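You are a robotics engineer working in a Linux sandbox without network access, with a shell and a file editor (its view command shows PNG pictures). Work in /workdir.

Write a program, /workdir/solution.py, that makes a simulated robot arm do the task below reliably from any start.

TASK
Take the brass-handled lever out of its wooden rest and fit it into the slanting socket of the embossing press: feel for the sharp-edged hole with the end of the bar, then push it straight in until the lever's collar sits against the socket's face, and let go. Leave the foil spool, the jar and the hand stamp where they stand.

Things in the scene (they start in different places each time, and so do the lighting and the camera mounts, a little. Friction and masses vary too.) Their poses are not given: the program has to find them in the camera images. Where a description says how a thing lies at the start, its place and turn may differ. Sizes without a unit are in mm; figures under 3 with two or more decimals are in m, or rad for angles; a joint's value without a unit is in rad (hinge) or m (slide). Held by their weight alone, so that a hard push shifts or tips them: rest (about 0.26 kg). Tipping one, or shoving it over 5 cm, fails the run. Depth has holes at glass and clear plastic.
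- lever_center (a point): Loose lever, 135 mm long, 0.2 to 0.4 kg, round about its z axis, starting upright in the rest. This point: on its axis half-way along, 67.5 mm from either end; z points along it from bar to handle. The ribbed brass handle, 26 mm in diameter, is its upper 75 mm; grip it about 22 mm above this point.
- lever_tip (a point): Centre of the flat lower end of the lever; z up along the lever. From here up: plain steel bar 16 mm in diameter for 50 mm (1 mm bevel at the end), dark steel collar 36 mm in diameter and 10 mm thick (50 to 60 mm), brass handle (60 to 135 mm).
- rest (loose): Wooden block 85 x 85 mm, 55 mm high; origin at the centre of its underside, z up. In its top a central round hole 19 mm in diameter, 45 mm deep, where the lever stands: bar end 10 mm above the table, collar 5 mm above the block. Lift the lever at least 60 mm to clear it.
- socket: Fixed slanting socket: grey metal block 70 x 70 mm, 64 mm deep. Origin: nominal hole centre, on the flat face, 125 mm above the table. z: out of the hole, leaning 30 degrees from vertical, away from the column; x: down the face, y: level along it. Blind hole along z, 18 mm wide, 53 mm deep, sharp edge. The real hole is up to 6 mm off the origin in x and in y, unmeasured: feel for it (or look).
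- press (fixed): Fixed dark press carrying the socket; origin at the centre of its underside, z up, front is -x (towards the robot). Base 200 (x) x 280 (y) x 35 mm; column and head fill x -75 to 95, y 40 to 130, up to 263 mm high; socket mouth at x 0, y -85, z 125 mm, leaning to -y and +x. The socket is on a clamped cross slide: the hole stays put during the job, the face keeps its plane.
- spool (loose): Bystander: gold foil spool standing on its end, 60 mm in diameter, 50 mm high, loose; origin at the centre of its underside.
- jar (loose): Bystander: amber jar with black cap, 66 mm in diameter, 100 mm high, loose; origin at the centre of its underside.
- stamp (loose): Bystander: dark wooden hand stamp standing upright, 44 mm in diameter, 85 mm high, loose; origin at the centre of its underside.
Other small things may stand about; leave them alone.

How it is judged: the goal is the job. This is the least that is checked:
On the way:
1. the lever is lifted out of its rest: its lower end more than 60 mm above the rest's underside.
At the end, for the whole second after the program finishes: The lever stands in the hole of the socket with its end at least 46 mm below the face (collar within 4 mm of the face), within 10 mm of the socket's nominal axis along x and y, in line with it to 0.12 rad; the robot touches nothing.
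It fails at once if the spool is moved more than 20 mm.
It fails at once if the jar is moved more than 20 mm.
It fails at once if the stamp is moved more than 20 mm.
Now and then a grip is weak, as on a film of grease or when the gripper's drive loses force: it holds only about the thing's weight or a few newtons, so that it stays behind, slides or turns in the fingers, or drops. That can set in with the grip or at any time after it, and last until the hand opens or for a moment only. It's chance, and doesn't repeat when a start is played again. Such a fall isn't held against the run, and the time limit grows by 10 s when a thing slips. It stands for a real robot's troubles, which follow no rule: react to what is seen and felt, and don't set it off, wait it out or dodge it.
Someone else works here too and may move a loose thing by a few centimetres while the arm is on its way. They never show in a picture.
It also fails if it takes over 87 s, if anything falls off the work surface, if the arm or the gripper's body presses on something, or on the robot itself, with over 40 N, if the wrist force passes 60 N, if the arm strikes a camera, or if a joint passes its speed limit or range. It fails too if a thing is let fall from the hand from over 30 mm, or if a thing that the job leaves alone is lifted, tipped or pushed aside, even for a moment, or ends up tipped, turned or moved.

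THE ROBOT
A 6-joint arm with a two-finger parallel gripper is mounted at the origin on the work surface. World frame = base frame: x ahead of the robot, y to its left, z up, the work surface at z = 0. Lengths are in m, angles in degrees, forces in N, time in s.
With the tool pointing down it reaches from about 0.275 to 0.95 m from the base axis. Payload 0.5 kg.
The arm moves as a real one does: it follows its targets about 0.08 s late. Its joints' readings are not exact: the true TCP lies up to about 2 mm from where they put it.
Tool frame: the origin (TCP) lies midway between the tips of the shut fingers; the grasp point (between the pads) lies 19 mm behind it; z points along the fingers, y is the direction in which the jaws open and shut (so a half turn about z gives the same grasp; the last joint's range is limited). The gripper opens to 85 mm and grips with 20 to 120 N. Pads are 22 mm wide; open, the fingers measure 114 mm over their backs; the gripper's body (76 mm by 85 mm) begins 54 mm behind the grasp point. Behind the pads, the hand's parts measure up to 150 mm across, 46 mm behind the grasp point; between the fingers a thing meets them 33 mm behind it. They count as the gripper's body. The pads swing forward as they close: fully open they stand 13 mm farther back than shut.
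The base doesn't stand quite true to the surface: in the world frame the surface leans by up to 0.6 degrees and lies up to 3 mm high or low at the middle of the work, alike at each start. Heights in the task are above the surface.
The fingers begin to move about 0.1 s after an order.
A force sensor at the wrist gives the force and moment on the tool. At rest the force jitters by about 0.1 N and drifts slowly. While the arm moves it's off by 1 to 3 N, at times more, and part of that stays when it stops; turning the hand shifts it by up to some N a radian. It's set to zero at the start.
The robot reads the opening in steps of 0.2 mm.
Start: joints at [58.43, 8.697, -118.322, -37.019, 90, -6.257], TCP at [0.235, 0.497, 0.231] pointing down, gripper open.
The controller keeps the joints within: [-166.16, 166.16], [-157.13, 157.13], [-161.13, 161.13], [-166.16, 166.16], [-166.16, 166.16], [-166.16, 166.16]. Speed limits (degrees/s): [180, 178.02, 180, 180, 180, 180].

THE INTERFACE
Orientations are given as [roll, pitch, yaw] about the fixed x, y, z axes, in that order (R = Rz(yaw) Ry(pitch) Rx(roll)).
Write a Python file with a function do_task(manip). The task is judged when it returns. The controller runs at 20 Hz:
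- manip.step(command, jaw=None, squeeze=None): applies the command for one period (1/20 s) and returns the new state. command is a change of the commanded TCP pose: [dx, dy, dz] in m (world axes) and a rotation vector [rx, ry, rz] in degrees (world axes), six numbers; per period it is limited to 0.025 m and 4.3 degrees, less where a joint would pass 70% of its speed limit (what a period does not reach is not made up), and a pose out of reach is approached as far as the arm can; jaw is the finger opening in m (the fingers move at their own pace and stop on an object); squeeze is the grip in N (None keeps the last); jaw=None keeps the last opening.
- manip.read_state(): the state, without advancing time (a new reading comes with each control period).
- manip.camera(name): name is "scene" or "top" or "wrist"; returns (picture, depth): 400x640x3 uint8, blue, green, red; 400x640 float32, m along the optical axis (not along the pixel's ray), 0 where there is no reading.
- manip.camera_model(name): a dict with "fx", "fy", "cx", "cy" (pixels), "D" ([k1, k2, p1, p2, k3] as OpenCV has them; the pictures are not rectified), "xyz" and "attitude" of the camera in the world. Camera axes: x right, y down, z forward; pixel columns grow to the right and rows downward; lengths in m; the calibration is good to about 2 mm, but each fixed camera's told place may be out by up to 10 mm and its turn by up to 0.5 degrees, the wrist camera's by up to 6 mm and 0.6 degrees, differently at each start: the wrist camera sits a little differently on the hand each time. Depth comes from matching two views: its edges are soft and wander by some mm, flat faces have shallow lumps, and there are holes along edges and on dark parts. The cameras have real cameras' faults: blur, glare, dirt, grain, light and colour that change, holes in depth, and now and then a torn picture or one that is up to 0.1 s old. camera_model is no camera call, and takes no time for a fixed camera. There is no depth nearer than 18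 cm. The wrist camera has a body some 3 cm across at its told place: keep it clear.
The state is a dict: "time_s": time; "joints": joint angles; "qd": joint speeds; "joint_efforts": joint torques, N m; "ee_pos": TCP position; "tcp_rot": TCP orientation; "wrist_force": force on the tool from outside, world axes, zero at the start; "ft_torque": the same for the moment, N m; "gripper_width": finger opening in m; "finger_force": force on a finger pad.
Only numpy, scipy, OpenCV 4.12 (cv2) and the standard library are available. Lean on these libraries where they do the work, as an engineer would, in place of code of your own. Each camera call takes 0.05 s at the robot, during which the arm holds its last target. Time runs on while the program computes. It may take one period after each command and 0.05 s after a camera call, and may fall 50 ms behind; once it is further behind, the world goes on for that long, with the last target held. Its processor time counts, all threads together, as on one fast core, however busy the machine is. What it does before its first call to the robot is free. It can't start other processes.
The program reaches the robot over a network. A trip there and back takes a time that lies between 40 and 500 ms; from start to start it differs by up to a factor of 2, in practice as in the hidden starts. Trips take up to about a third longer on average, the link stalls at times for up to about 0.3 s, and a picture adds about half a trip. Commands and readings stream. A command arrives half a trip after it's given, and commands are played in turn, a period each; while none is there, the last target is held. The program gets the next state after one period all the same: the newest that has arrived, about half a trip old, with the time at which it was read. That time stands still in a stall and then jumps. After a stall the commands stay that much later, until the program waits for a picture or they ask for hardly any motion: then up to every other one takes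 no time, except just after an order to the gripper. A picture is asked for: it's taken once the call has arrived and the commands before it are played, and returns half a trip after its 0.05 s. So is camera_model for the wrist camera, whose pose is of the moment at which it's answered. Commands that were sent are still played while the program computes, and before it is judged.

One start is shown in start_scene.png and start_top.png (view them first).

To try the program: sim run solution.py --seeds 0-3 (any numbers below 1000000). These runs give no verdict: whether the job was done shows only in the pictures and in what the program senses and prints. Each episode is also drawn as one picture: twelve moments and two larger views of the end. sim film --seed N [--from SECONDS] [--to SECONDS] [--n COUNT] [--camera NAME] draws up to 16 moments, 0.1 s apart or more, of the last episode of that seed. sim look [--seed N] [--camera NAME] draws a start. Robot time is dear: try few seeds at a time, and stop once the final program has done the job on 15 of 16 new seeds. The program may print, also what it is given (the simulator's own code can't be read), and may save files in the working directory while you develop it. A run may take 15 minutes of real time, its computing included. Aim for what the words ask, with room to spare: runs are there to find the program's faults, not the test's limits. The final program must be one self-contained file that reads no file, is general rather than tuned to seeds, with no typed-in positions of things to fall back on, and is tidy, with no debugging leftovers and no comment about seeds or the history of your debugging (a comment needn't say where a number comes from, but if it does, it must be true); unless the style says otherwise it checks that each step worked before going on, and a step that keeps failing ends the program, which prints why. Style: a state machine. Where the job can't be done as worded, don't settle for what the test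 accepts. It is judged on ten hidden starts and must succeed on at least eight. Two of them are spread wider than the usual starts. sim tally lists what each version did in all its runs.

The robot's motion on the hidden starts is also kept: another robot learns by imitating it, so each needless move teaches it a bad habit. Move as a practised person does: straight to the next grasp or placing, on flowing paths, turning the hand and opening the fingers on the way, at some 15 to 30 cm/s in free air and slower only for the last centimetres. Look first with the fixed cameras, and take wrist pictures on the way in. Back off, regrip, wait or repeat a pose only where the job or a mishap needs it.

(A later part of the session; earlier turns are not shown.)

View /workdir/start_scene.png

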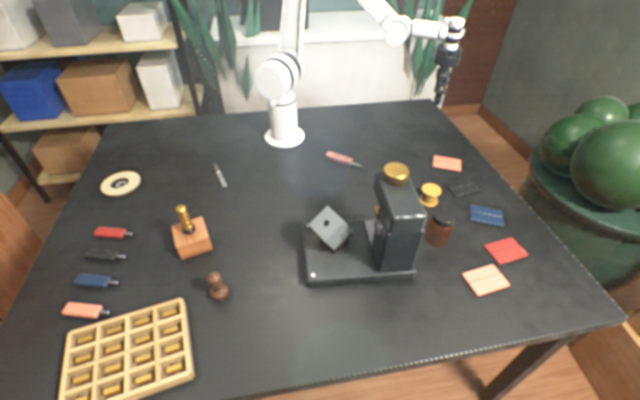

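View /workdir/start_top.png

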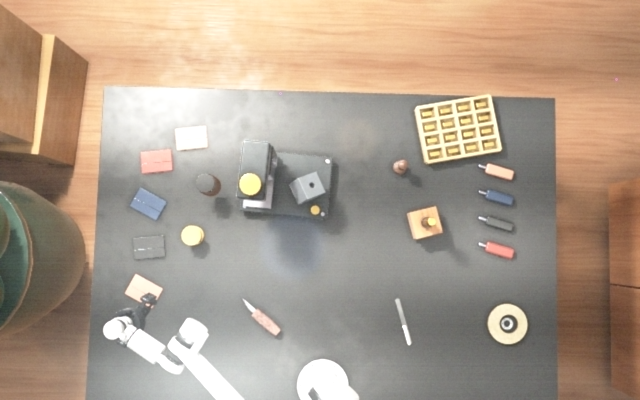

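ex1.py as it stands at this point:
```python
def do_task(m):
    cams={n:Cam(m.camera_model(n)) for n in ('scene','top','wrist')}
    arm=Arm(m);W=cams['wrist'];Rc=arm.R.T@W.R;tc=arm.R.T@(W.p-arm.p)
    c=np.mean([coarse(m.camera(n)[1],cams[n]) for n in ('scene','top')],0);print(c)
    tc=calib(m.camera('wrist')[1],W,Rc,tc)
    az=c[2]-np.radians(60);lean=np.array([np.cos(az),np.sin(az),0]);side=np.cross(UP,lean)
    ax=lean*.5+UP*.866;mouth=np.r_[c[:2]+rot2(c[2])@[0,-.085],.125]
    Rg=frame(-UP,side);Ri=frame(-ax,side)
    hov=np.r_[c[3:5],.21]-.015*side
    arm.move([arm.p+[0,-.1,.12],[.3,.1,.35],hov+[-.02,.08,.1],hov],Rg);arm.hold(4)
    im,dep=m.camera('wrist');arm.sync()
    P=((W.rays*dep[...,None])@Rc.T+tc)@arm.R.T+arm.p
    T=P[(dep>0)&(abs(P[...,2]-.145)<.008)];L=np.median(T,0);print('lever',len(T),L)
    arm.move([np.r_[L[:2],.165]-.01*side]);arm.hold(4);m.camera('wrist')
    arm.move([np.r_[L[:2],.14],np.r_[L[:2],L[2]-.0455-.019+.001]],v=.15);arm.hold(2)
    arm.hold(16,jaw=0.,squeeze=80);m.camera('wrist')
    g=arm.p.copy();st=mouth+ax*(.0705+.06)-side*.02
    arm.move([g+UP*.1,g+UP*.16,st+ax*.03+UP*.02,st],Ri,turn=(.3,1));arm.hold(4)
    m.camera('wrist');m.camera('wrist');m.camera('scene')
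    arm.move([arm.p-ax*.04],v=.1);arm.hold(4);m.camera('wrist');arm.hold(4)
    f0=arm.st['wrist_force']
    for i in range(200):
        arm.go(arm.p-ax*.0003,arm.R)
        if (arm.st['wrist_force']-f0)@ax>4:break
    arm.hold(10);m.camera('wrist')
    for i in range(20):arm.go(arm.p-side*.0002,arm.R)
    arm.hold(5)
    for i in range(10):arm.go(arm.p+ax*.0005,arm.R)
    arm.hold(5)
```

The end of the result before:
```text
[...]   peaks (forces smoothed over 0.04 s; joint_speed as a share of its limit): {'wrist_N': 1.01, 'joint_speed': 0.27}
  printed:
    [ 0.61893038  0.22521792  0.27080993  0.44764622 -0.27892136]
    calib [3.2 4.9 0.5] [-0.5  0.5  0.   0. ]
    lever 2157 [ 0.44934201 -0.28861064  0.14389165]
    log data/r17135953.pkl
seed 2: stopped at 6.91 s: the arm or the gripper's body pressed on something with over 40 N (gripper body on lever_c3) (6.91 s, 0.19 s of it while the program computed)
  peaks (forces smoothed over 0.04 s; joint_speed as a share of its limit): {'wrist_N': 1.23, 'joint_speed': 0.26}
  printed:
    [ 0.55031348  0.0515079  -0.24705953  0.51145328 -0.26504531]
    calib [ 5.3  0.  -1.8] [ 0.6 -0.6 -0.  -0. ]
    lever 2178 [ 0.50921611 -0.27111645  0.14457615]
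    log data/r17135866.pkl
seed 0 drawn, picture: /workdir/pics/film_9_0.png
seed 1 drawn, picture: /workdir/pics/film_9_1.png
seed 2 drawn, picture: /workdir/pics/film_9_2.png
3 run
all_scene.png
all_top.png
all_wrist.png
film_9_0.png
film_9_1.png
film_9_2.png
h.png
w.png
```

```bash
cd /workdir; cat > v.py <<'E'
import pickle,sys,cv2,numpy as np
np.set_printoptions(precision=4,suppress=True,linewidth=200)
rows=[]
for f in sys.argv[1:]:
    d=pickle.load(open(f,'rb'))
    W=[p for p in d['pics'] if p[0]=='wrist'][1:]
    row=[]
    for n,im,z,st,k in W[:2]:
        c=cv2.applyColorMap(np.clip((z-.17)/.25*255,0,255).astype(np.uint8),cv2.COLORMAP_TURBO);c[z==0]=0
        row+=[im[:,50:500],c[:,50:500]]
    rows.append(np.hstack(row))
for c,j,s,st in d['steps'][-18:]: print(st['time_s'],c[:3],j,st['ee_pos'],st['wrist_force'],st['gripper_width'],st['finger_force'])
cv2.imwrite('pics/w.png',np.vstack(rows))
E
python3 v.py data/r17135883.pkl data/r17135953.pkl data/r17135866.pkl
```

View /workdir/pics/w.png

View /workdir/pics/film_9_0.png

```text
6.0 [ 0.0003  0.0001 -0.0073] None [ 0.5068 -0.274   0.1179] [-0.6824 -0.9735 -0.2851] 0.08531000000000001 0.0
6.0417 [ 0.0002  0.0001 -0.0073] None [ 0.5072 -0.2739  0.1118] [-1.1625  0.3288  0.5231] 0.08531000000000001 0.0
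6.0917 [ 0.0001  0.     -0.0058] None [ 0.5076 -0.2738  0.1045] [-1.3966 -0.9418  0.1617] 0.08531000000000001 0.0
6.15 [ 0.      0.     -0.0042] None [ 0.5079 -0.2737  0.0961] [-0.5874  0.3505 -0.3112] 0.08531000000000001 0.0
6.2 [ 0.      0.     -0.0025] None [ 0.5078 -0.2735  0.0893] [ 0.1152 -0.2749 -0.8088] 0.08531000000000001 0.0
6.25 [ 0.      0.     -0.0008] None [ 0.5076 -0.2731  0.0838] [-0.5946 -1.6094 -0.591 ] 0.08531000000000001 0.0
6.3 [0. 0. 0.] None [ 0.5075 -0.2727  0.0801] [ 0.2762 -1.2082 -1.0505] 0.08531000000000001 0.0
6.3417 [0. 0. 0.] None [ 0.5076 -0.2724  0.0785] [-0.4926 -0.4035 -0.8965] 0.08531000000000001 0.0
6.4 [0. 0. 0.] 0.0 [ 0.5081 -0.2722  0.0784] [-0.8813 -0.9775  0.0998] 0.08531000000000001 0.0
6.45 [0. 0. 0.] 0.0 [ 0.5084 -0.272   0.0785] [-0.5334 -0.8015  0.3627] 0.08531000000000001 0.0
6.4917 [0. 0. 0.] 0.0 [ 0.5085 -0.2718  0.0785] [-0.8116 -0.7836  0.0966] 0.08531000000000001 0.0
6.55 [0. 0. 0.] 0.0 [ 0.5086 -0.2716  0.0785] [-0.6162 -0.7782 -0.2313] 0.07980000000000001 0.0
6.5917 [0. 0. 0.] 0.0 [ 0.5086 -0.2715  0.0785] [-0.9187 -0.7043 -0.1305] 0.07429000000000001 0.0
6.65 [0. 0. 0.] 0.0 [ 0.5087 -0.2714  0.0785] [-0.9079 -0.8463 -0.3322] 0.06631000000000001 0.0
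6.7 [0. 0. 0.] 0.0 [ 0.5087 -0.2713  0.0785] [-0.6715 -0.7951 -0.1773] 0.059090000000000004 0.0
6.75 [0. 0. 0.] 0.0 [ 0.5088 -0.2713  0.0785] [-0.6816 -0.6501 -0.1478] 0.051680000000000004 0.0
6.8 [0. 0. 0.] 0.0 [ 0.5088 -0.2713  0.0785] [-0.5738 -0.7301 -0.2936] 0.043890000000000005 0.0
6.85 [0. 0. 0.] 0.0 [ 0.5088 -0.2713  0.0785] [-0.6178 -0.9206  0.0023] 0.0361 0.0
```

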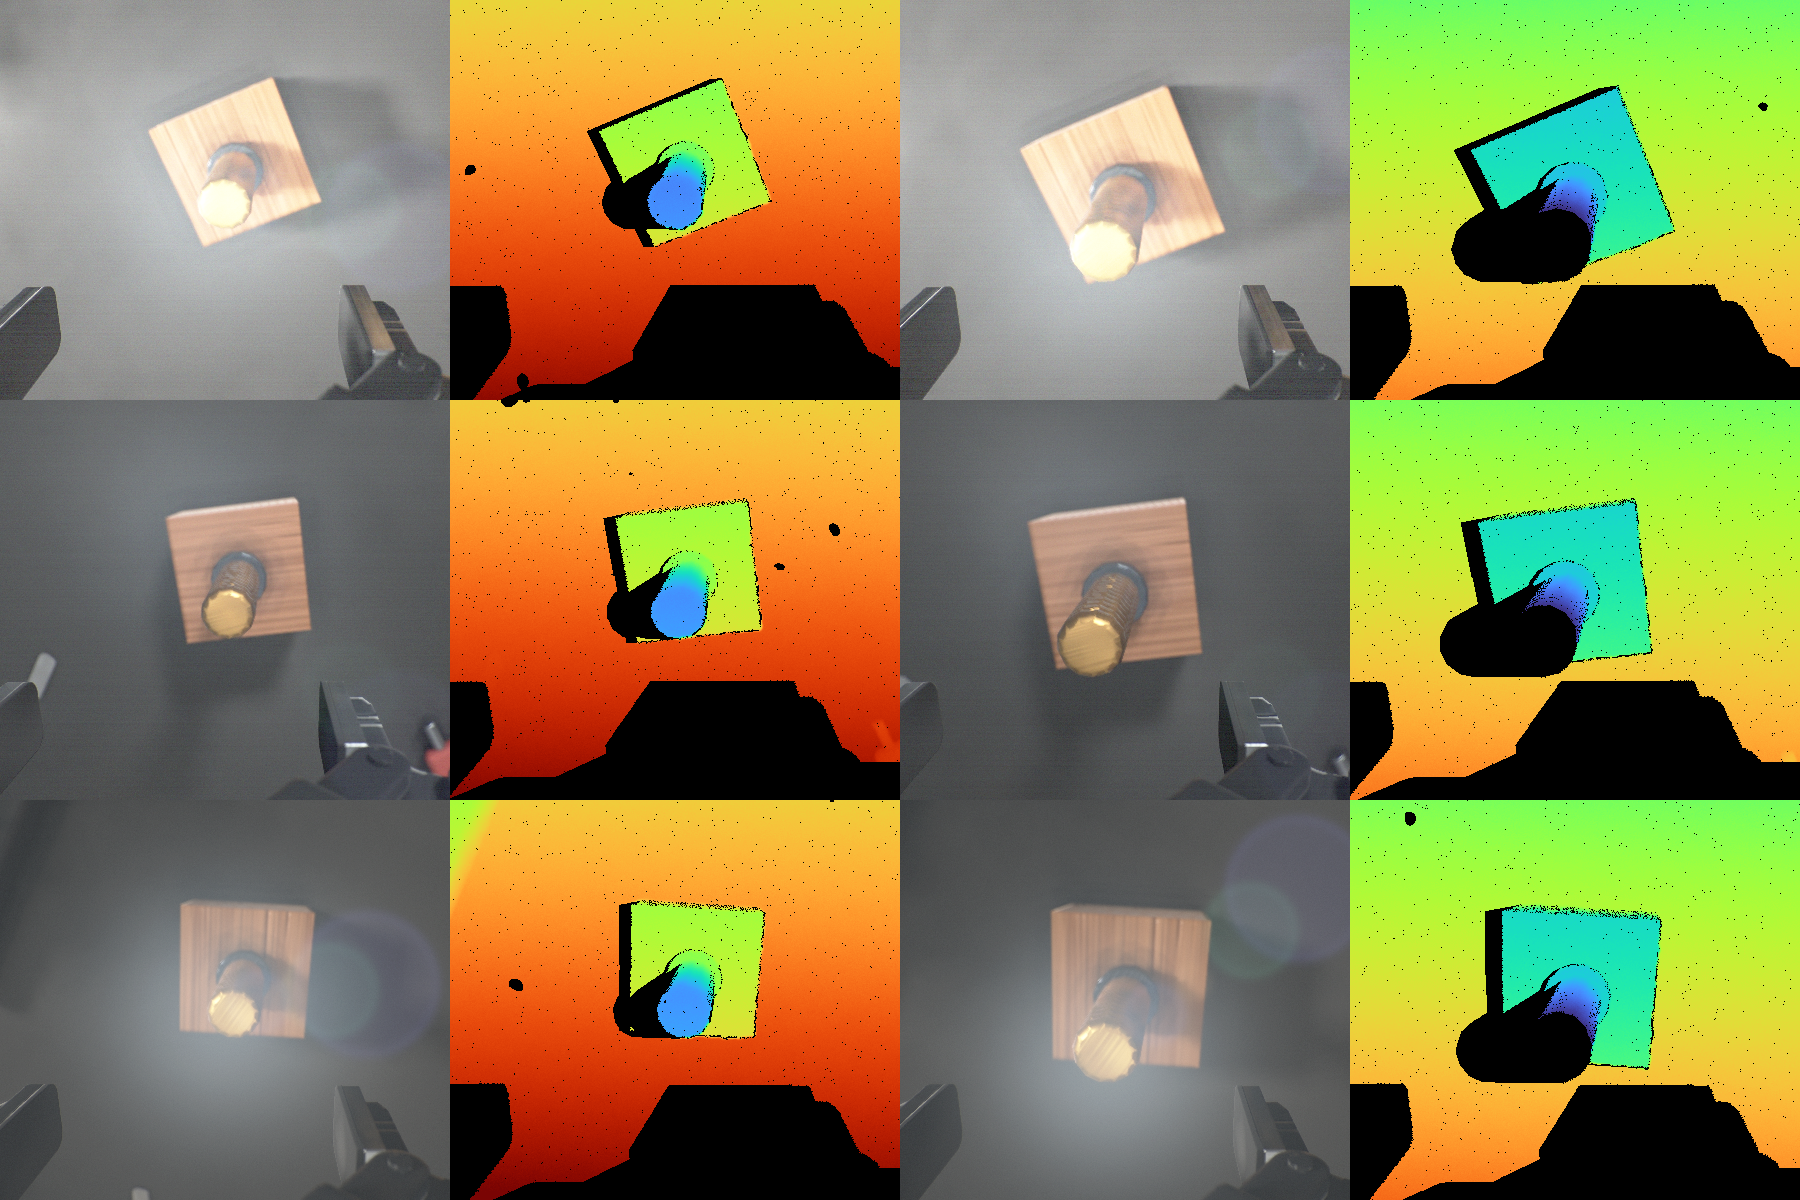

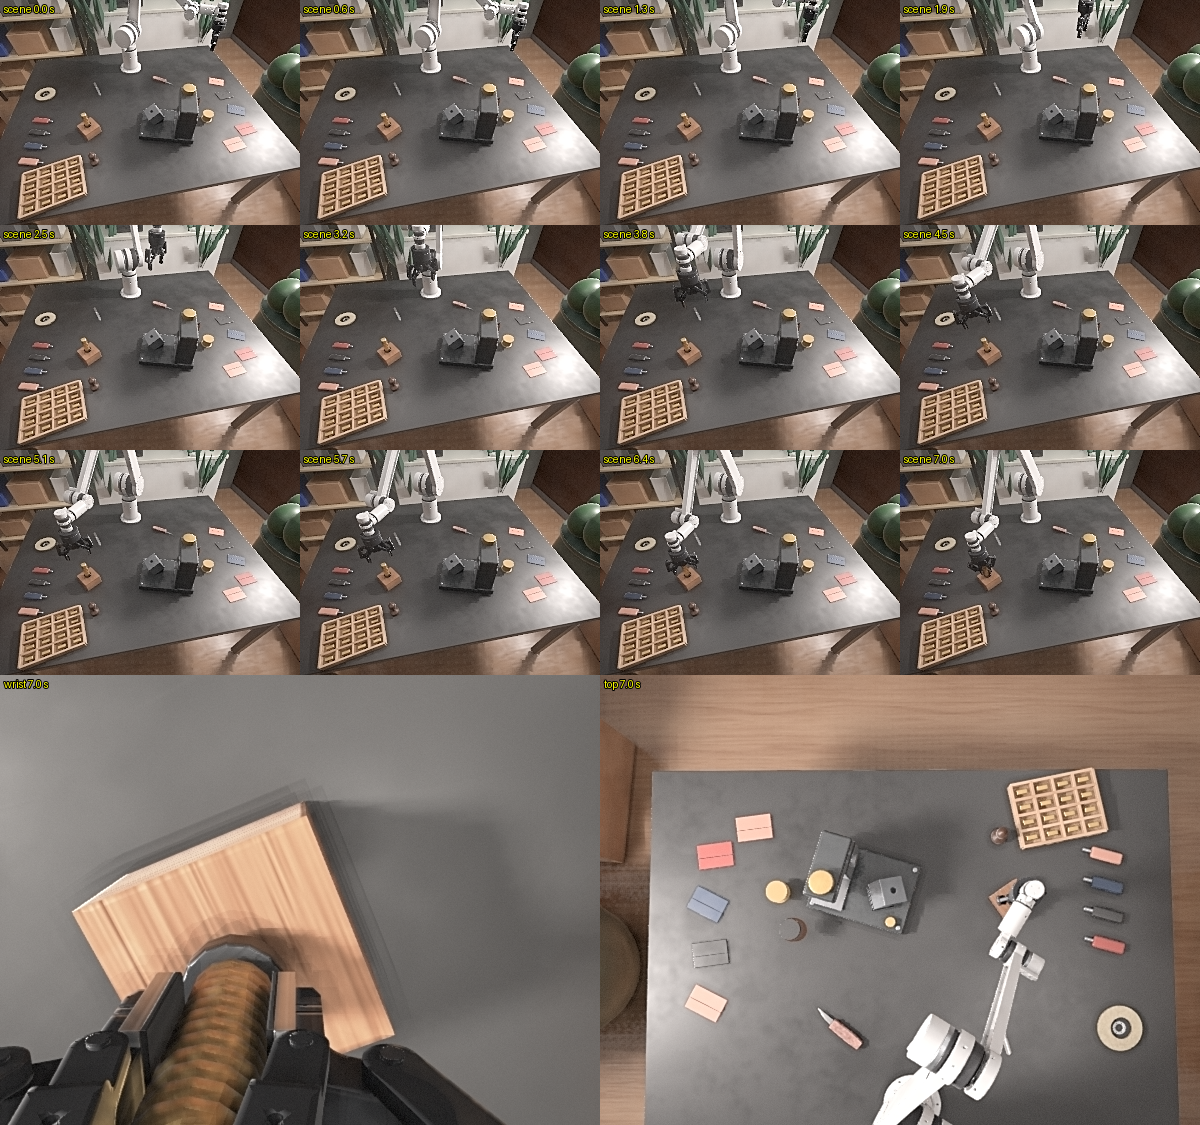

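```bash
cd /workdir; python3 - <<'E'
s=open('ex1.py').read()
s=s.replace("im,dep=m.camera('wrist');arm.sync()","im,dep=m.camera('wrist');q=m.read_state()")
s=s.replace("@arm.R.T+arm.p\n","@euler(q['tcp_rot']).T+q['ee_pos']\n")
s=s.replace("    arm.move([np.r_[L[:2],.165]-.01*side]);arm.hold(4);m.camera('wrist')\n","")
s=s.replace("[np.r_[L[:2],.14],np.r_[L[:2],L[2]-.0455-.019+.001]]","[np.r_[L[:2],.18],np.r_[L[:2],.15],np.r_[L[:2],L[2]-.0455]]").replace(".0705",".0895")
open('ex1.py','w').write(s)
E
cat base.py ex1.py logw.py > run.py; sim run run.py --seeds 0-2
```

```text
seed 0: ran (17.86 s, 0.18 s of it while the program computed)
  peaks (forces smoothed over 0.04 s; joint_speed as a share of its limit): {'wrist_N': 18.64, 'joint_speed': 0.25}
  printed:
    [ 0.60738128  0.13445287 -0.29938485  0.56821964 -0.27977692]
    calib [ 3.8 -1.2  2. ] [-0.4  0.4  0.   0. ]
    lever 2266 [ 0.56877939 -0.28076186  0.14492409]
    log data/r17191498.pkl
seed 1: ran (17.63 s, 0.17 s of it while the program computed)
  peaks (forces smoothed over 0.04 s; joint_speed as a share of its limit): {'wrist_N': 17.62, 'joint_speed': 0.27}
  printed:
    [ 0.61970321  0.22497594  0.26910629  0.4472032  -0.28026809]
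    calib [3.2 4.9 0.4] [-0.5  0.5  0.   0. ]
    lever 2151 [ 0.44935163 -0.28862152  0.14388719]
    log data/r17192728.pkl
seed 2: ran (17.38 s, 0.17 s of it while the program computed)
  peaks (forces smoothed over 0.04 s; joint_speed as a share of its limit): {'wrist_N': 17.96, 'joint_speed': 0.4}
  printed:
    [ 0.55031348  0.0515079  -0.24705953  0.51145328 -0.26504531]
    calib [ 5.3  0.  -1.8] [ 0.6 -0.6 -0.  -0. ]
    lever 2165 [ 0.50921384 -0.2711296   0.14460085]
    log data/r17191123.pkl
seed 0 drawn, picture: /workdir/pics/film_12_0.png
seed 1 drawn, picture: /workdir/pics/film_12_1.png
seed 2 drawn, picture: /workdir/pics/film_12_2.png
3 run
```

```bash
cd /workdir; cat > v.py <<'E'
import pickle,sys,cv2,numpy as np
np.set_printoptions(precision=2,suppress=True,linewidth=200)
rows=[]
for f in sys.argv[1:]:
    d=pickle.load(open(f,'rb'))
    W=[p for p in d['pics'] if p[0]=='wrist'][1:]
    row=[]
    for n,im,z,st,k in (W[2],W[4]):
        c=cv2.applyColorMap(np.clip((z-.17)/.2*255,0,255).astype(np.uint8),cv2.COLORMAP_TURBO);c[z==0]=0
        row+=[cv2.resize(x[60:300,150:390],None,fx=2,fy=2,interpolation=cv2.INTER_CUBIC) for x in (im,c)]
    rows.append(np.hstack(row))
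cv2.imwrite('pics/w.png',np.vstack(rows))
from scipy.spatial.transform import Rotation as R
p=np.array([.235,.497,.231])
for i,(c,j,s,st) in enumerate(d['steps']):
    p=p+c[:3];Rt=R.from_euler('xyz',st['tcp_rot'],degrees=True).as_matrix()
    if i>75 and (i%2==0 or i>len(d['steps'])-55):print(i,st['time_s'],(c[:3]@Rt*1e3),((st['ee_pos']-p)@Rt*1e3),st['wrist_force']@Rt,(st['ft_torque']@Rt*10),round(st['gripper_width'],4),round(st['finger_force'],1))
E
python3 v.py data/r17191498.pkl data/r17192728.pkl data/r17191123.pkl
```

View /workdir/pics/w.png

View /workdir/pics/film_12_1.png

```text
76 4.65 [0.8  0.37 2.26] [-0.6  -0.92 -4.54] [-0.25  0.6  -0.53] [-0.09 -0.01  0.06] 0.0853 0.0
78 4.7333 [1.58 0.74 5.39] [ -2.87  -1.56 -12.12] [ 0.04  0.56 -1.26] [-0.02 -0.09  0.08] 0.0853 0.0
80 4.7333 [1.4  0.65 7.04] [ -5.98  -3.01 -26.11] [ 0.04  0.56 -1.26] [-0.02 -0.09  0.08] 0.0853 0.0
82 4.9417 [0.88 0.43 7.14] [ -5.92  -1.43 -27.33] [-0.85  0.65  0.79] [-0.02  0.12  0.18] 0.0853 0.0
84 5.05 [0.44 0.18 7.19] [ -3.98   1.33 -38.37] [-1.72  0.28 -0.85] [ 0.01 -0.07  0.06] 0.0853 0.0
86 5.15 [0.18 0.06 7.2 ] [ -1.23   3.21 -39.88] [-1.38  1.27  0.12] [-0.09  0.07  0.09] 0.0853 0.0
88 5.25 [0.05 0.01 7.2 ] [ -0.34   3.3  -38.32] [0.15 0.26 0.09] [0.05 0.06 0.18] 0.0853 0.0
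90 5.3417 [-0.02 -0.02  7.2 ] [  0.29   3.49 -39.15] [-0.83  0.34  0.24] [-0.04  0.07  0.09] 0.0853 0.0
92 5.45 [-0.02 -0.02  4.05] [  0.77   3.76 -33.31] [-1.07  0.86  0.31] [0.1  0.09 0.2 ] 0.0853 0.0
94 5.55 [-0.   -0.    0.81] [  0.89   3.83 -22.15] [-1.33  0.24 -0.24] [-0.07  0.08  0.12] 0.0853 0.0
96 5.6417 [0. 0. 0.] [ 0.49  3.4  -9.84] [-0.36 -0.27  0.53] [-0.2  -0.01  0.2 ] 0.0853 0.0
98 5.75 [0. 0. 0.] [-0.15  1.89 -1.08] [-0.7   0.96  0.72] [-0.05  0.03  0.15] 0.0853 0.0
100 5.85 [0. 0. 0.] [ 0.08  1.13 -0.05] [-1.14  0.75 -0.23] [-0.03  0.04  0.14] 0.0853 0.0
102 5.9417 [0. 0. 0.] [0.34 0.76 0.01] [-1.01  0.28 -0.32] [-0.07  0.22  0.08] 0.0777 0.0
104 6.0417 [0. 0. 0.] [0.29 0.28 0.25] [-0.57  0.16 -0.16] [-0.11 -0.01  0.04] 0.0638 0.0
106 6.15 [0. 0. 0.] [ 0.19 -0.06  0.47] [-0.64  0.08 -0.13] [0.06 0.01 0.14] 0.0479 0.0
108 6.25 [0. 0. 0.] [ 0.14 -0.19  0.54] [-0.56  0.65  0.  ] [-0.06  0.1   0.  ] 0.0321 0.0
110 6.3417 [0. 0. 0.] [ 0.35 -0.05  0.33] [-0.66  1.28 -1.3 ] [-0.85 -0.82  0.12] 0.0243 78.6
112 6.45 [0. 0. 0.] [ 0.34 -0.06  0.32] [-0.91  1.23 -1.31] [-1.2  -0.83  0.04] 0.0243 78.6
114 6.7 [ 0.  -0.  -2.5] [ 0.02 -0.47  3.6 ] [-0.21  0.92  3.42] [-0.17  0.38  0.01] 0.0243 78.5
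116 6.8 [-0.   -0.02 -5.83] [-0.68 -1.24 12.18] [0.69 1.37 4.66] [-2.16  1.14  0.07] 0.0243 78.5
118 6.9 [-0.02 -0.09 -9.17] [-1.89 -2.59 22.2 ] [-0.72  1.06  4.12] [-1.12  1.29  0.1 ] 0.0243 78.5
120 6.9917 [  0.02  -0.29 -12.5 ] [-2.81 -3.28 32.85] [-0.57  1.64  4.37] [-0.98  0.91  0.07] 0.0243 78.6
122 7.0917 [  0.26  -0.8  -13.64] [-3.2  -2.17 38.87] [-0.63  0.49  3.86] [-0.35  0.26  0.06] 0.0243 78.6
124 7.2 [  0.94  -2.16 -13.45] [-3.96  0.6  36.63] [-0.55  1.12  3.55] [-0.44  0.22  0.2 ] 0.0243 78.6
126 7.3 [  2.58  -5.57 -12.18] [-6.66  7.04 33.96] [-0.18  1.24  2.05] [-0.69  0.09  0.14] 0.0243 78.6
128 7.3917 [ 4.46 -9.7  -8.5 ] [-11.68  17.94  29.12] [-2.11  0.89  3.55] [-1.31 -0.35  0.08] 0.0243 78.6
130 7.4917 [  5.2  -11.51  -5.21] [-14.62  26.3   18.33] [-0.16  1.59  2.05] [-2.02 -0.11  0.01] 0.0243 78.6
132 7.6 [  5.46 -12.34  -2.11] [-14.77  28.03   8.16] [-0.34  1.97  1.37] [-2.79  0.15  0.12] 0.0243 78.5
134 7.7 [  5.51 -12.41   1.45] [-15.23  28.84  -0.22] [-0.39  1.59  3.65] [-4.16  0.32 -0.02] 0.0243 78.5
136 7.8 [  4.69 -10.07   5.7 ] [-14.18  25.36 -12.52] [-1.75  1.38  1.2 ] [-4.77  0.18  0.11] 0.0243 78.5
138 7.9 [ 2.42 -4.39  7.65] [ -9.46  14.16 -20.67] [-2.66  2.32  1.61] [-4.96  0.74  0.1 ] 0.0243 78.5
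140 7.9917 [ 0.6  -0.4   5.78] [ -3.48   3.18 -22.75] [-0.23  0.29  1.8 ] [-5.67  1.72  0.13] 0.0243 78.6
142 8.0917 [0.04 0.38 2.47] [ -0.77  -2.65 -14.33] [-0.49  0.65  2.06] [-5.97  0.69  0.02] 0.0243 78.5
144 8.2 [0. 0. 0.] [-1.06 -1.73 -2.55] [-0.59  2.66  3.88] [-6.81  0.17 -0.01] 0.0243 78.5
146 8.2917 [0. 0. 0.] [-0.88 -0.66  0.31] [-1.04  2.44  3.68] [-6.97  0.13  0.01] 0.0243 78.5
148 8.75 [-0.    0.    0.85] [-0.4  -0.33 -0.46] [-0.67  2.77  3.31] [-6.61  0.23 -0.02] 0.0243 78.5
150 8.8583 [-0.01 -0.    4.26] [ 0.22 -0.05 -7.27] [-1.33  2.63  2.93] [-6.73 -0.28 -0.04] 0.0243 78.5
152 8.95 [-0.03 -0.02  4.93] [  2.14   0.21 -14.77] [-0.85  2.48  2.25] [-6.67  0.77  0.07] 0.0243 78.6
154 9.05 [-0.02 -0.01  4.93] [  1.3   -0.06 -14.02] [-0.85  2.62  2.2 ] [-6.78  0.07  0.08] 0.0243 78.6
156 9.1583 [-0.01  0.    4.26] [  0.2   -0.27 -10.4 ] [-0.77  3.73  3.4 ] [-6.8   0.25  0.04] 0.0243 78.6
158 9.2583 [-0.    0.    0.85] [-0.06 -0.34 -4.68] [-0.22  2.68  4.13] [-6.83  0.26  0.01] 0.0243 78.6
160 9.35 [0. 0. 0.] [-0.27 -0.39  0.18] [-0.17  1.98  3.4 ] [-6.69  0.14 -0.  ] 0.0243 78.5
162 9.4583 [0. 0. 0.] [ 0.04 -0.29  0.57] [-0.61  2.02  2.62] [-6.77  0.37  0.06] 0.0243 78.5
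164 9.6167 [0. 0. 0.] [ 0.06 -0.29  0.53] [-0.96  2.34  2.78] [-6.84  0.36  0.15] 0.0243 78.5
166 9.7833 [0. 0. 0.] [ 0.06 -0.28  0.55] [-0.95  2.24  2.66] [-6.79  0.26  0.12] 0.0243 78.5
168 9.8917 [-0.   0.   0.3] [ 0.07 -0.28 -0.07] [-0.95  2.21  2.8 ] [-6.87  0.44 -0.  ] 0.0243 78.5
170 9.9833 [-0.   0.   0.3] [ 0.15 -0.24 -0.7 ] [-1.11  2.26  2.6 ] [-6.65  0.28  0.12] 0.0243 78.5
172 10.0833 [-0.  -0.   0.3] [ 0.47 -0.06 -1.57] [-0.9   2.39  2.66] [-6.91  0.04  0.03] 0.0243 78.5
174 10.1917 [-0.  -0.   0.3] [ 0.75  0.07 -2.27] [-0.89  2.68  2.76] [-6.8   0.3   0.11] 0.0243 78.5
176 10.2917 [-0.  -0.   0.3] [ 0.42 -0.03 -2.04] [-0.79  3.    3.13] [-6.67  0.11  0.06] 0.0243 78.5
178 10.3917 [-0.  -0.   0.3] [ 0.32 -0.33 -1.79] [-0.82  2.3   3.02] [-6.63  0.33  0.03] 0.0243 78.5
180 10.4833 [-0.  -0.   0.3] [ 0.3  -0.51 -1.85] [-0.93  2.71  3.22] [-6.62  0.28  0.13] 0.0243 78.5
182 10.5917 [-0.  -0.   0.3] [ 0.31 -0.51 -1.66] [-0.81  2.62  2.86] [-6.73  0.21  0.06] 0.0243 78.5
184 10.6917 [-0.  -0.   0.3] [ 0.24 -0.39 -1.28] [0.02 2.12 2.92] [-6.61  0.18 -0.09] 0.0243 78.5
186 10.7833 [-0.  -0.   0.3] [ 0.2  -0.34 -1.14] [-0.51  2.45  2.99] [-6.67  0.18  0.07] 0.0243 78.5
188 10.8833 [-0.  -0.   0.3] [ 0.21 -0.3  -1.13] [-1.06  2.8   2.93] [-6.62  0.23  0.11] 0.0243 78.5
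190 10.9833 [-0.  -0.   0.3] [ 0.22 -0.31 -1.1 ] [-0.52  2.69  2.93] [-6.8   0.26  0.16] 0.0243 78.5
192 11.0917 [-0.  -0.   0.3] [ 0.2  -0.29 -1.04] [-0.68  2.6   2.83] [-6.89  0.23  0.02] 0.0243 78.5
194 11.1917 [-0.  -0.   0.3] [ 0.21 -0.3  -1.02] [-0.64  2.55  2.61] [-6.63  0.19 -0.02] 0.0243 78.5
196 11.2833 [-0.  -0.   0.3] [ 0.19 -0.28 -1.06] [-0.81  1.9   2.65] [-6.78  0.29  0.07] 0.0243 78.5
198 11.3917 [-0.  -0.   0.3] [ 0.19 -0.29 -0.99] [-1.1   2.6   2.65] [-6.78  0.27  0.04] 0.0243 78.5
200 11.4833 [-0.  -0.   0.3] [ 0.19 -0.28 -1.06] [-0.78  2.48  2.73] [-6.73  0.31  0.  ] 0.0243 78.5
202 11.5917 [-0.  -0.   0.3] [ 0.2  -0.29 -1.02] [-0.65  2.57  3.14] [-6.79  0.29  0.08] 0.0243 78.5
204 11.6917 [-0.  -0.   0.3] [ 0.2  -0.29 -0.99] [-0.87  2.73  2.81] [-6.73  0.19 -0.03] 0.0243 78.5
206 11.7833 [-0.  -0.   0.3] [ 0.19 -0.29 -1.06] [-0.41  2.51  2.54] [-6.77  0.12 -0.11] 0.0243 78.5
208 11.8833 [-0.  -0.   0.3] [ 0.19 -0.28 -1.06] [-0.5   2.68  2.64] [-6.67  0.19  0.03] 0.0243 78.5
210 11.9833 [-0.  -0.   0.3] [ 0.19 -0.28 -1.04] [-0.56  2.22  2.55] [-6.79  0.26  0.06] 0.0243 78.5
212 12.0917 [-0.  -0.   0.3] [ 0.2  -0.3  -1.01] [-0.5   2.54  2.8 ] [-6.66  0.23  0.06] 0.0243 78.5
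214 12.1917 [-0.  -0.   0.3] [ 0.2  -0.29 -1.  ] [-0.45  2.41  2.87] [-6.69  0.32  0.13] 0.0243 78.5
216 12.2917 [-0.  -0.   0.3] [ 0.19 -0.29 -1.01] [-0.46  2.72  3.04] [-6.73  0.11 -0.03] 0.0243 78.5
218 12.3917 [-0.  -0.   0.3] [ 0.19 -0.29 -1.  ] [-0.53  2.46  2.73] [-6.74  0.24  0.07] 0.0243 78.5
220 12.4917 [-0.  -0.   0.3] [ 0.19 -0.29 -1.  ] [-0.55  3.03  2.78] [-6.71  0.22 -0.07] 0.0243 78.5
222 12.5833 [-0.  -0.   0.3] [ 0.19 -0.3  -1.04] [-0.69  2.87  2.98] [-6.66  0.27  0.01] 0.0243 78.5
224 12.6917 [-0.  -0.   0.3] [ 0.19 -0.29 -0.99] [-0.82  2.7   2.49] [-6.77  0.4  -0.02] 0.0243 78.5
226 12.7917 [-0.  -0.   0.3] [ 0.19 -0.29 -1.01] [-0.79  2.4   2.86] [-6.72  0.17  0.04] 0.0243 78.5
228 12.8833 [-0.  -0.   0.3] [ 0.2  -0.28 -1.06] [-0.8   2.28  2.83] [-6.64  0.27  0.1 ] 0.0243 78.5
230 12.9917 [-0.  -0.   0.3] [ 0.18 -0.27 -0.99] [-0.74  2.53  2.6 ] [-6.73  0.16  0.14] 0.0243 78.5
232 13.0833 [-0.  -0.   0.3] [ 0.18 -0.28 -1.05] [-0.56  2.73  3.09] [-6.62  0.16  0.01] 0.0243 78.5
234 13.1917 [-0.  -0.   0.3] [ 0.29 -0.26 -1.15] [-1.1   2.65  0.99] [-6.31 -0.44  0.16] 0.0243 78.6
235 13.2417 [-0.  -0.   0.3] [ 0.44 -0.17 -1.46] [-1.32  2.31  1.12] [-6.04 -0.51  0.11] 0.0243 78.6
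236 13.2917 [-0.  -0.   0.3] [ 0.56 -0.12 -1.73] [-1.06  1.88 -0.12] [-6.   -1.05  0.16] 0.0243 78.7
237 13.3417 [-0.  -0.   0.3] [ 0.69 -0.06 -2.02] [-1.29  2.18 -1.28] [-5.64 -1.4   0.11] 0.0243 78.8
238 13.3917 [-0.  -0.   0.3] [ 0.85  0.01 -2.32] [-1.34  1.94 -2.5 ] [-5.37 -1.93  0.12] 0.0243 78.9
239 13.4333 [0. 0. 0.] [ 0.95  0.05 -2.31] [-1.91  2.04 -3.62] [-5.23 -2.55  0.11] 0.0243 78.9
240 13.4833 [0. 0. 0.] [ 1.08  0.13 -2.28] [-2.07  1.84 -5.27] [-4.96 -3.01  0.09] 0.0243 79.0
241 13.5417 [0. 0. 0.] [ 1.17  0.16 -2.27] [-2.34  1.5  -6.34] [-4.67 -3.43  0.17] 0.0243 79.1
242 13.5833 [0. 0. 0.] [ 1.2   0.15 -2.27] [-2.32  1.72 -7.04] [-4.52 -3.63  0.11] 0.0243 79.2
243 13.6333 [0. 0. 0.] [ 1.19  0.16 -2.27] [-1.98  1.6  -7.3 ] [-4.32 -3.74  0.17] 0.0243 79.2
244 13.6917 [0. 0. 0.] [ 1.2   0.16 -2.27] [-2.27  1.56 -7.17] [-4.31 -3.75  0.13] 0.0243 79.2
245 13.7417 [0. 0. 0.] [ 1.2   0.17 -2.28] [-2.22  1.54 -7.03] [-4.3  -3.74  0.02] 0.0243 79.2
246 13.7917 [0. 0. 0.] [ 1.2   0.15 -2.27] [-2.31  1.84 -7.06] [-4.41 -3.85  0.14] 0.0243 79.2
247 13.8417 [0. 0. 0.] [ 1.2   0.16 -2.27] [-2.17  1.46 -7.02] [-4.31 -3.74  0.15] 0.0243 79.2
248 13.8917 [0. 0. 0.] [ 1.2   0.17 -2.27] [-2.26  1.7  -7.07] [-4.33 -3.81  0.09] 0.0243 79.2
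249 14.075 [-0.2 -0.  -0. ] [ 1.41  0.16 -2.29] [-2.18  1.53 -7.23] [-4.25 -3.75  0.06] 0.0243 79.2
250 14.125 [-0.2 -0.  -0. ] [ 1.6   0.16 -2.26] [-2.28  1.84 -6.96] [-4.4  -3.82  0.17] 0.0243 79.2
251 14.1833 [-0.2 -0.  -0. ] [ 1.8   0.16 -2.26] [-2.14  1.55 -7.19] [-4.22 -3.92  0.15] 0.0243 79.2
252 14.225 [-0.2 -0.  -0. ] [ 2.01  0.17 -2.25] [-2.29  1.28 -8.65] [-3.53 -4.04  0.15] 0.0243 79.5
253 14.275 [-0.2 -0.  -0. ] [ 2.21  0.18 -2.24] [-2.35  1.06 -9.28] [-2.68 -4.39  0.15] 0.0243 79.7
254 14.325 [-0.2 -0.  -0. ] [ 2.41  0.2  -2.23] [-2.3   0.67 -9.78] [-2.11 -4.48  0.18] 0.0243 79.8
255 14.3833 [-0.2 -0.  -0. ] [ 2.63  0.2  -2.22] [ -2.42   0.65 -10.84] [-1.97 -4.7   0.17] 0.0243 79.9
256 14.4333 [-0.2 -0.  -0. ] [ 2.85  0.2  -2.21] [ -2.55   0.58 -11.36] [-1.55 -5.01  0.17] 0.0243 80.0
257 14.4833 [-0.2 -0.  -0. ] [ 3.05  0.22 -2.22] [ -2.63   0.25 -12.18] [-1.08 -5.08  0.27] 0.0243 80.1
258 14.5333 [-0.2 -0.  -0. ] [ 3.25  0.22 -2.19] [ -2.61   0.22 -12.65] [-0.71 -5.24  0.15] 0.0243 80.2
259 14.575 [-0.2 -0.  -0. ] [ 3.45  0.22 -2.2 ] [ -2.56   0.08 -13.54] [-0.32 -5.46  0.17] 0.0243 80.2
260 14.6333 [-0.2 -0.  -0. ] [ 3.66  0.24 -2.18] [ -2.57  -0.09 -14.39] [ 0.15 -5.69  0.29] 0.0243 80.3
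261 14.6833 [-0.2 -0.  -0. ] [ 3.85  0.25 -2.17] [ -2.58  -0.16 -14.91] [ 0.56 -5.73  0.25] 0.0243 80.4
262 14.725 [-0.2 -0.  -0. ] [ 4.05  0.27 -2.15] [ -2.62  -0.32 -15.65] [ 0.92 -5.9   0.17] 0.0243 80.5
263 14.7833 [-0.2 -0.  -0. ] [ 4.26  0.27 -2.14] [ -2.76  -0.46 -16.09] [ 1.32 -6.11  0.27] 0.0243 80.5
264 14.8333 [-0.2 -0.  -0. ] [ 4.48  0.3  -2.16] [ -2.81  -0.27 -16.61] [ 0.61 -6.01  0.15] 0.0243 80.6
265 14.875 [-0.2 -0.  -0. ] [ 4.68  0.31 -2.13] [ -2.72  -0.48 -17.31] [ 1.33 -6.09  0.17] 0.0243 80.6
266 14.9333 [-0.2 -0.  -0. ] [ 4.88  0.32 -2.14] [ -2.53  -0.49 -17.74] [ 1.64 -6.16  0.3 ] 0.0243 80.7
267 14.975 [-0.2 -0.  -0. ] [ 5.02  0.28 -2.14] [ -2.66   0.2  -17.38] [-0.25 -5.43  0.34] 0.0243 80.7
268 15.0333 [-0.2 -0.  -0. ] [ 5.14  0.21 -2.16] [ -2.25   0.95 -17.03] [-2.79 -4.51  0.26] 0.0243 80.7
269 15.075 [0. 0. 0.] [ 5.07  0.17 -2.15] [ -1.96   1.14 -16.69] [-3.97 -4.04  0.27] 0.0243 80.6
270 15.1333 [0. 0. 0.] [ 5.    0.11 -2.15] [ -1.91   1.58 -16.6 ] [-5.23 -3.32  0.26] 0.0243 80.6
271 15.1833 [0. 0. 0.] [ 4.96  0.08 -2.14] [ -1.68   1.78 -16.21] [-5.82 -2.91  0.23] 0.0243 80.5
272 15.225 [0. 0. 0.] [ 4.96  0.08 -2.14] [ -1.66   1.98 -16.31] [-5.75 -3.02  0.27] 0.0243 80.6
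273 15.2833 [0. 0. 0.] [ 4.96  0.08 -2.14] [ -1.91   1.7  -16.37] [-5.86 -3.03  0.26] 0.0243 80.6
274 15.3333 [ 0.   0.  -0.5] [ 4.96  0.07 -1.65] [ -1.89   1.66 -16.37] [-5.79 -2.98  0.25] 0.0243 80.6
275 15.3833 [ 0.   0.  -0.5] [ 4.95  0.08 -1.15] [ -1.75   1.7  -16.21] [-5.74 -2.92  0.33] 0.0243 80.6
276 15.425 [ 0.   0.  -0.5] [ 4.95  0.08 -0.64] [ -1.64   1.77 -16.37] [-5.79 -2.96  0.31] 0.0243 80.6
277 15.4833 [ 0.   0.  -0.5] [ 4.91  0.04 -0.17] [ -1.65   2.08 -14.69] [-7.06 -2.36  0.33] 0.0243 80.3
278 15.525 [ 0.   0.  -0.5] [ 4.86 -0.03  0.33] [ -1.39   2.62 -12.44] [-8.45 -1.76  0.32] 0.0243 80.1
279 15.575 [ 0.   0.  -0.5] [ 4.68 -0.05  0.81] [ -0.76   2.95 -11.82] [-10.07   0.56   0.1 ] 0.0243 80.1
280 15.6333 [ 0.   0.  -0.5] [ 4.42 -0.06  1.3 ] [  0.39   3.38 -10.72] [-11.04   3.29   0.02] 0.0243 80.0
281 15.675 [ 0.   0.  -0.5] [ 4.22 -0.13  1.81] [  1.21   3.13 -10.69] [-10.04   4.08  -0.02] 0.0243 80.0
282 15.7333 [ 0.   0.  -0.5] [ 3.88 -0.25  2.29] [  1.11   3.07 -11.02] [-9.44  4.51  0.04] 0.0243 80.0
283 15.7833 [ 0.   0.  -0.5] [ 3.58 -0.37  2.79] [  0.96   2.8  -10.47] [-9.31  4.42  0.06] 0.0243 79.9
284 15.8333 [0. 0. 0.] [ 3.24 -0.49  2.8 ] [  0.96   2.77 -10.07] [-9.1   4.42 -0.06] 0.0243 79.9
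285 15.8833 [0. 0. 0.] [ 2.96 -0.59  2.79] [ 1.09  2.69 -9.71] [-9.1   4.11  0.07] 0.0243 79.9
286 15.9333 [0. 0. 0.] [ 2.8  -0.65  2.79] [ 0.96  2.52 -9.63] [-9.08  3.95  0.07] 0.0243 79.9
287 15.9833 [0. 0. 0.] [ 2.78 -0.66  2.81] [ 1.    2.72 -9.66] [-9.16  4.02  0.04] 0.0243 79.9
288 16.025 [0. 0. 0.] [ 2.78 -0.66  2.79] [ 0.74  2.71 -9.87] [-9.15  4.09 -0.03] 0.0243 79.9
```

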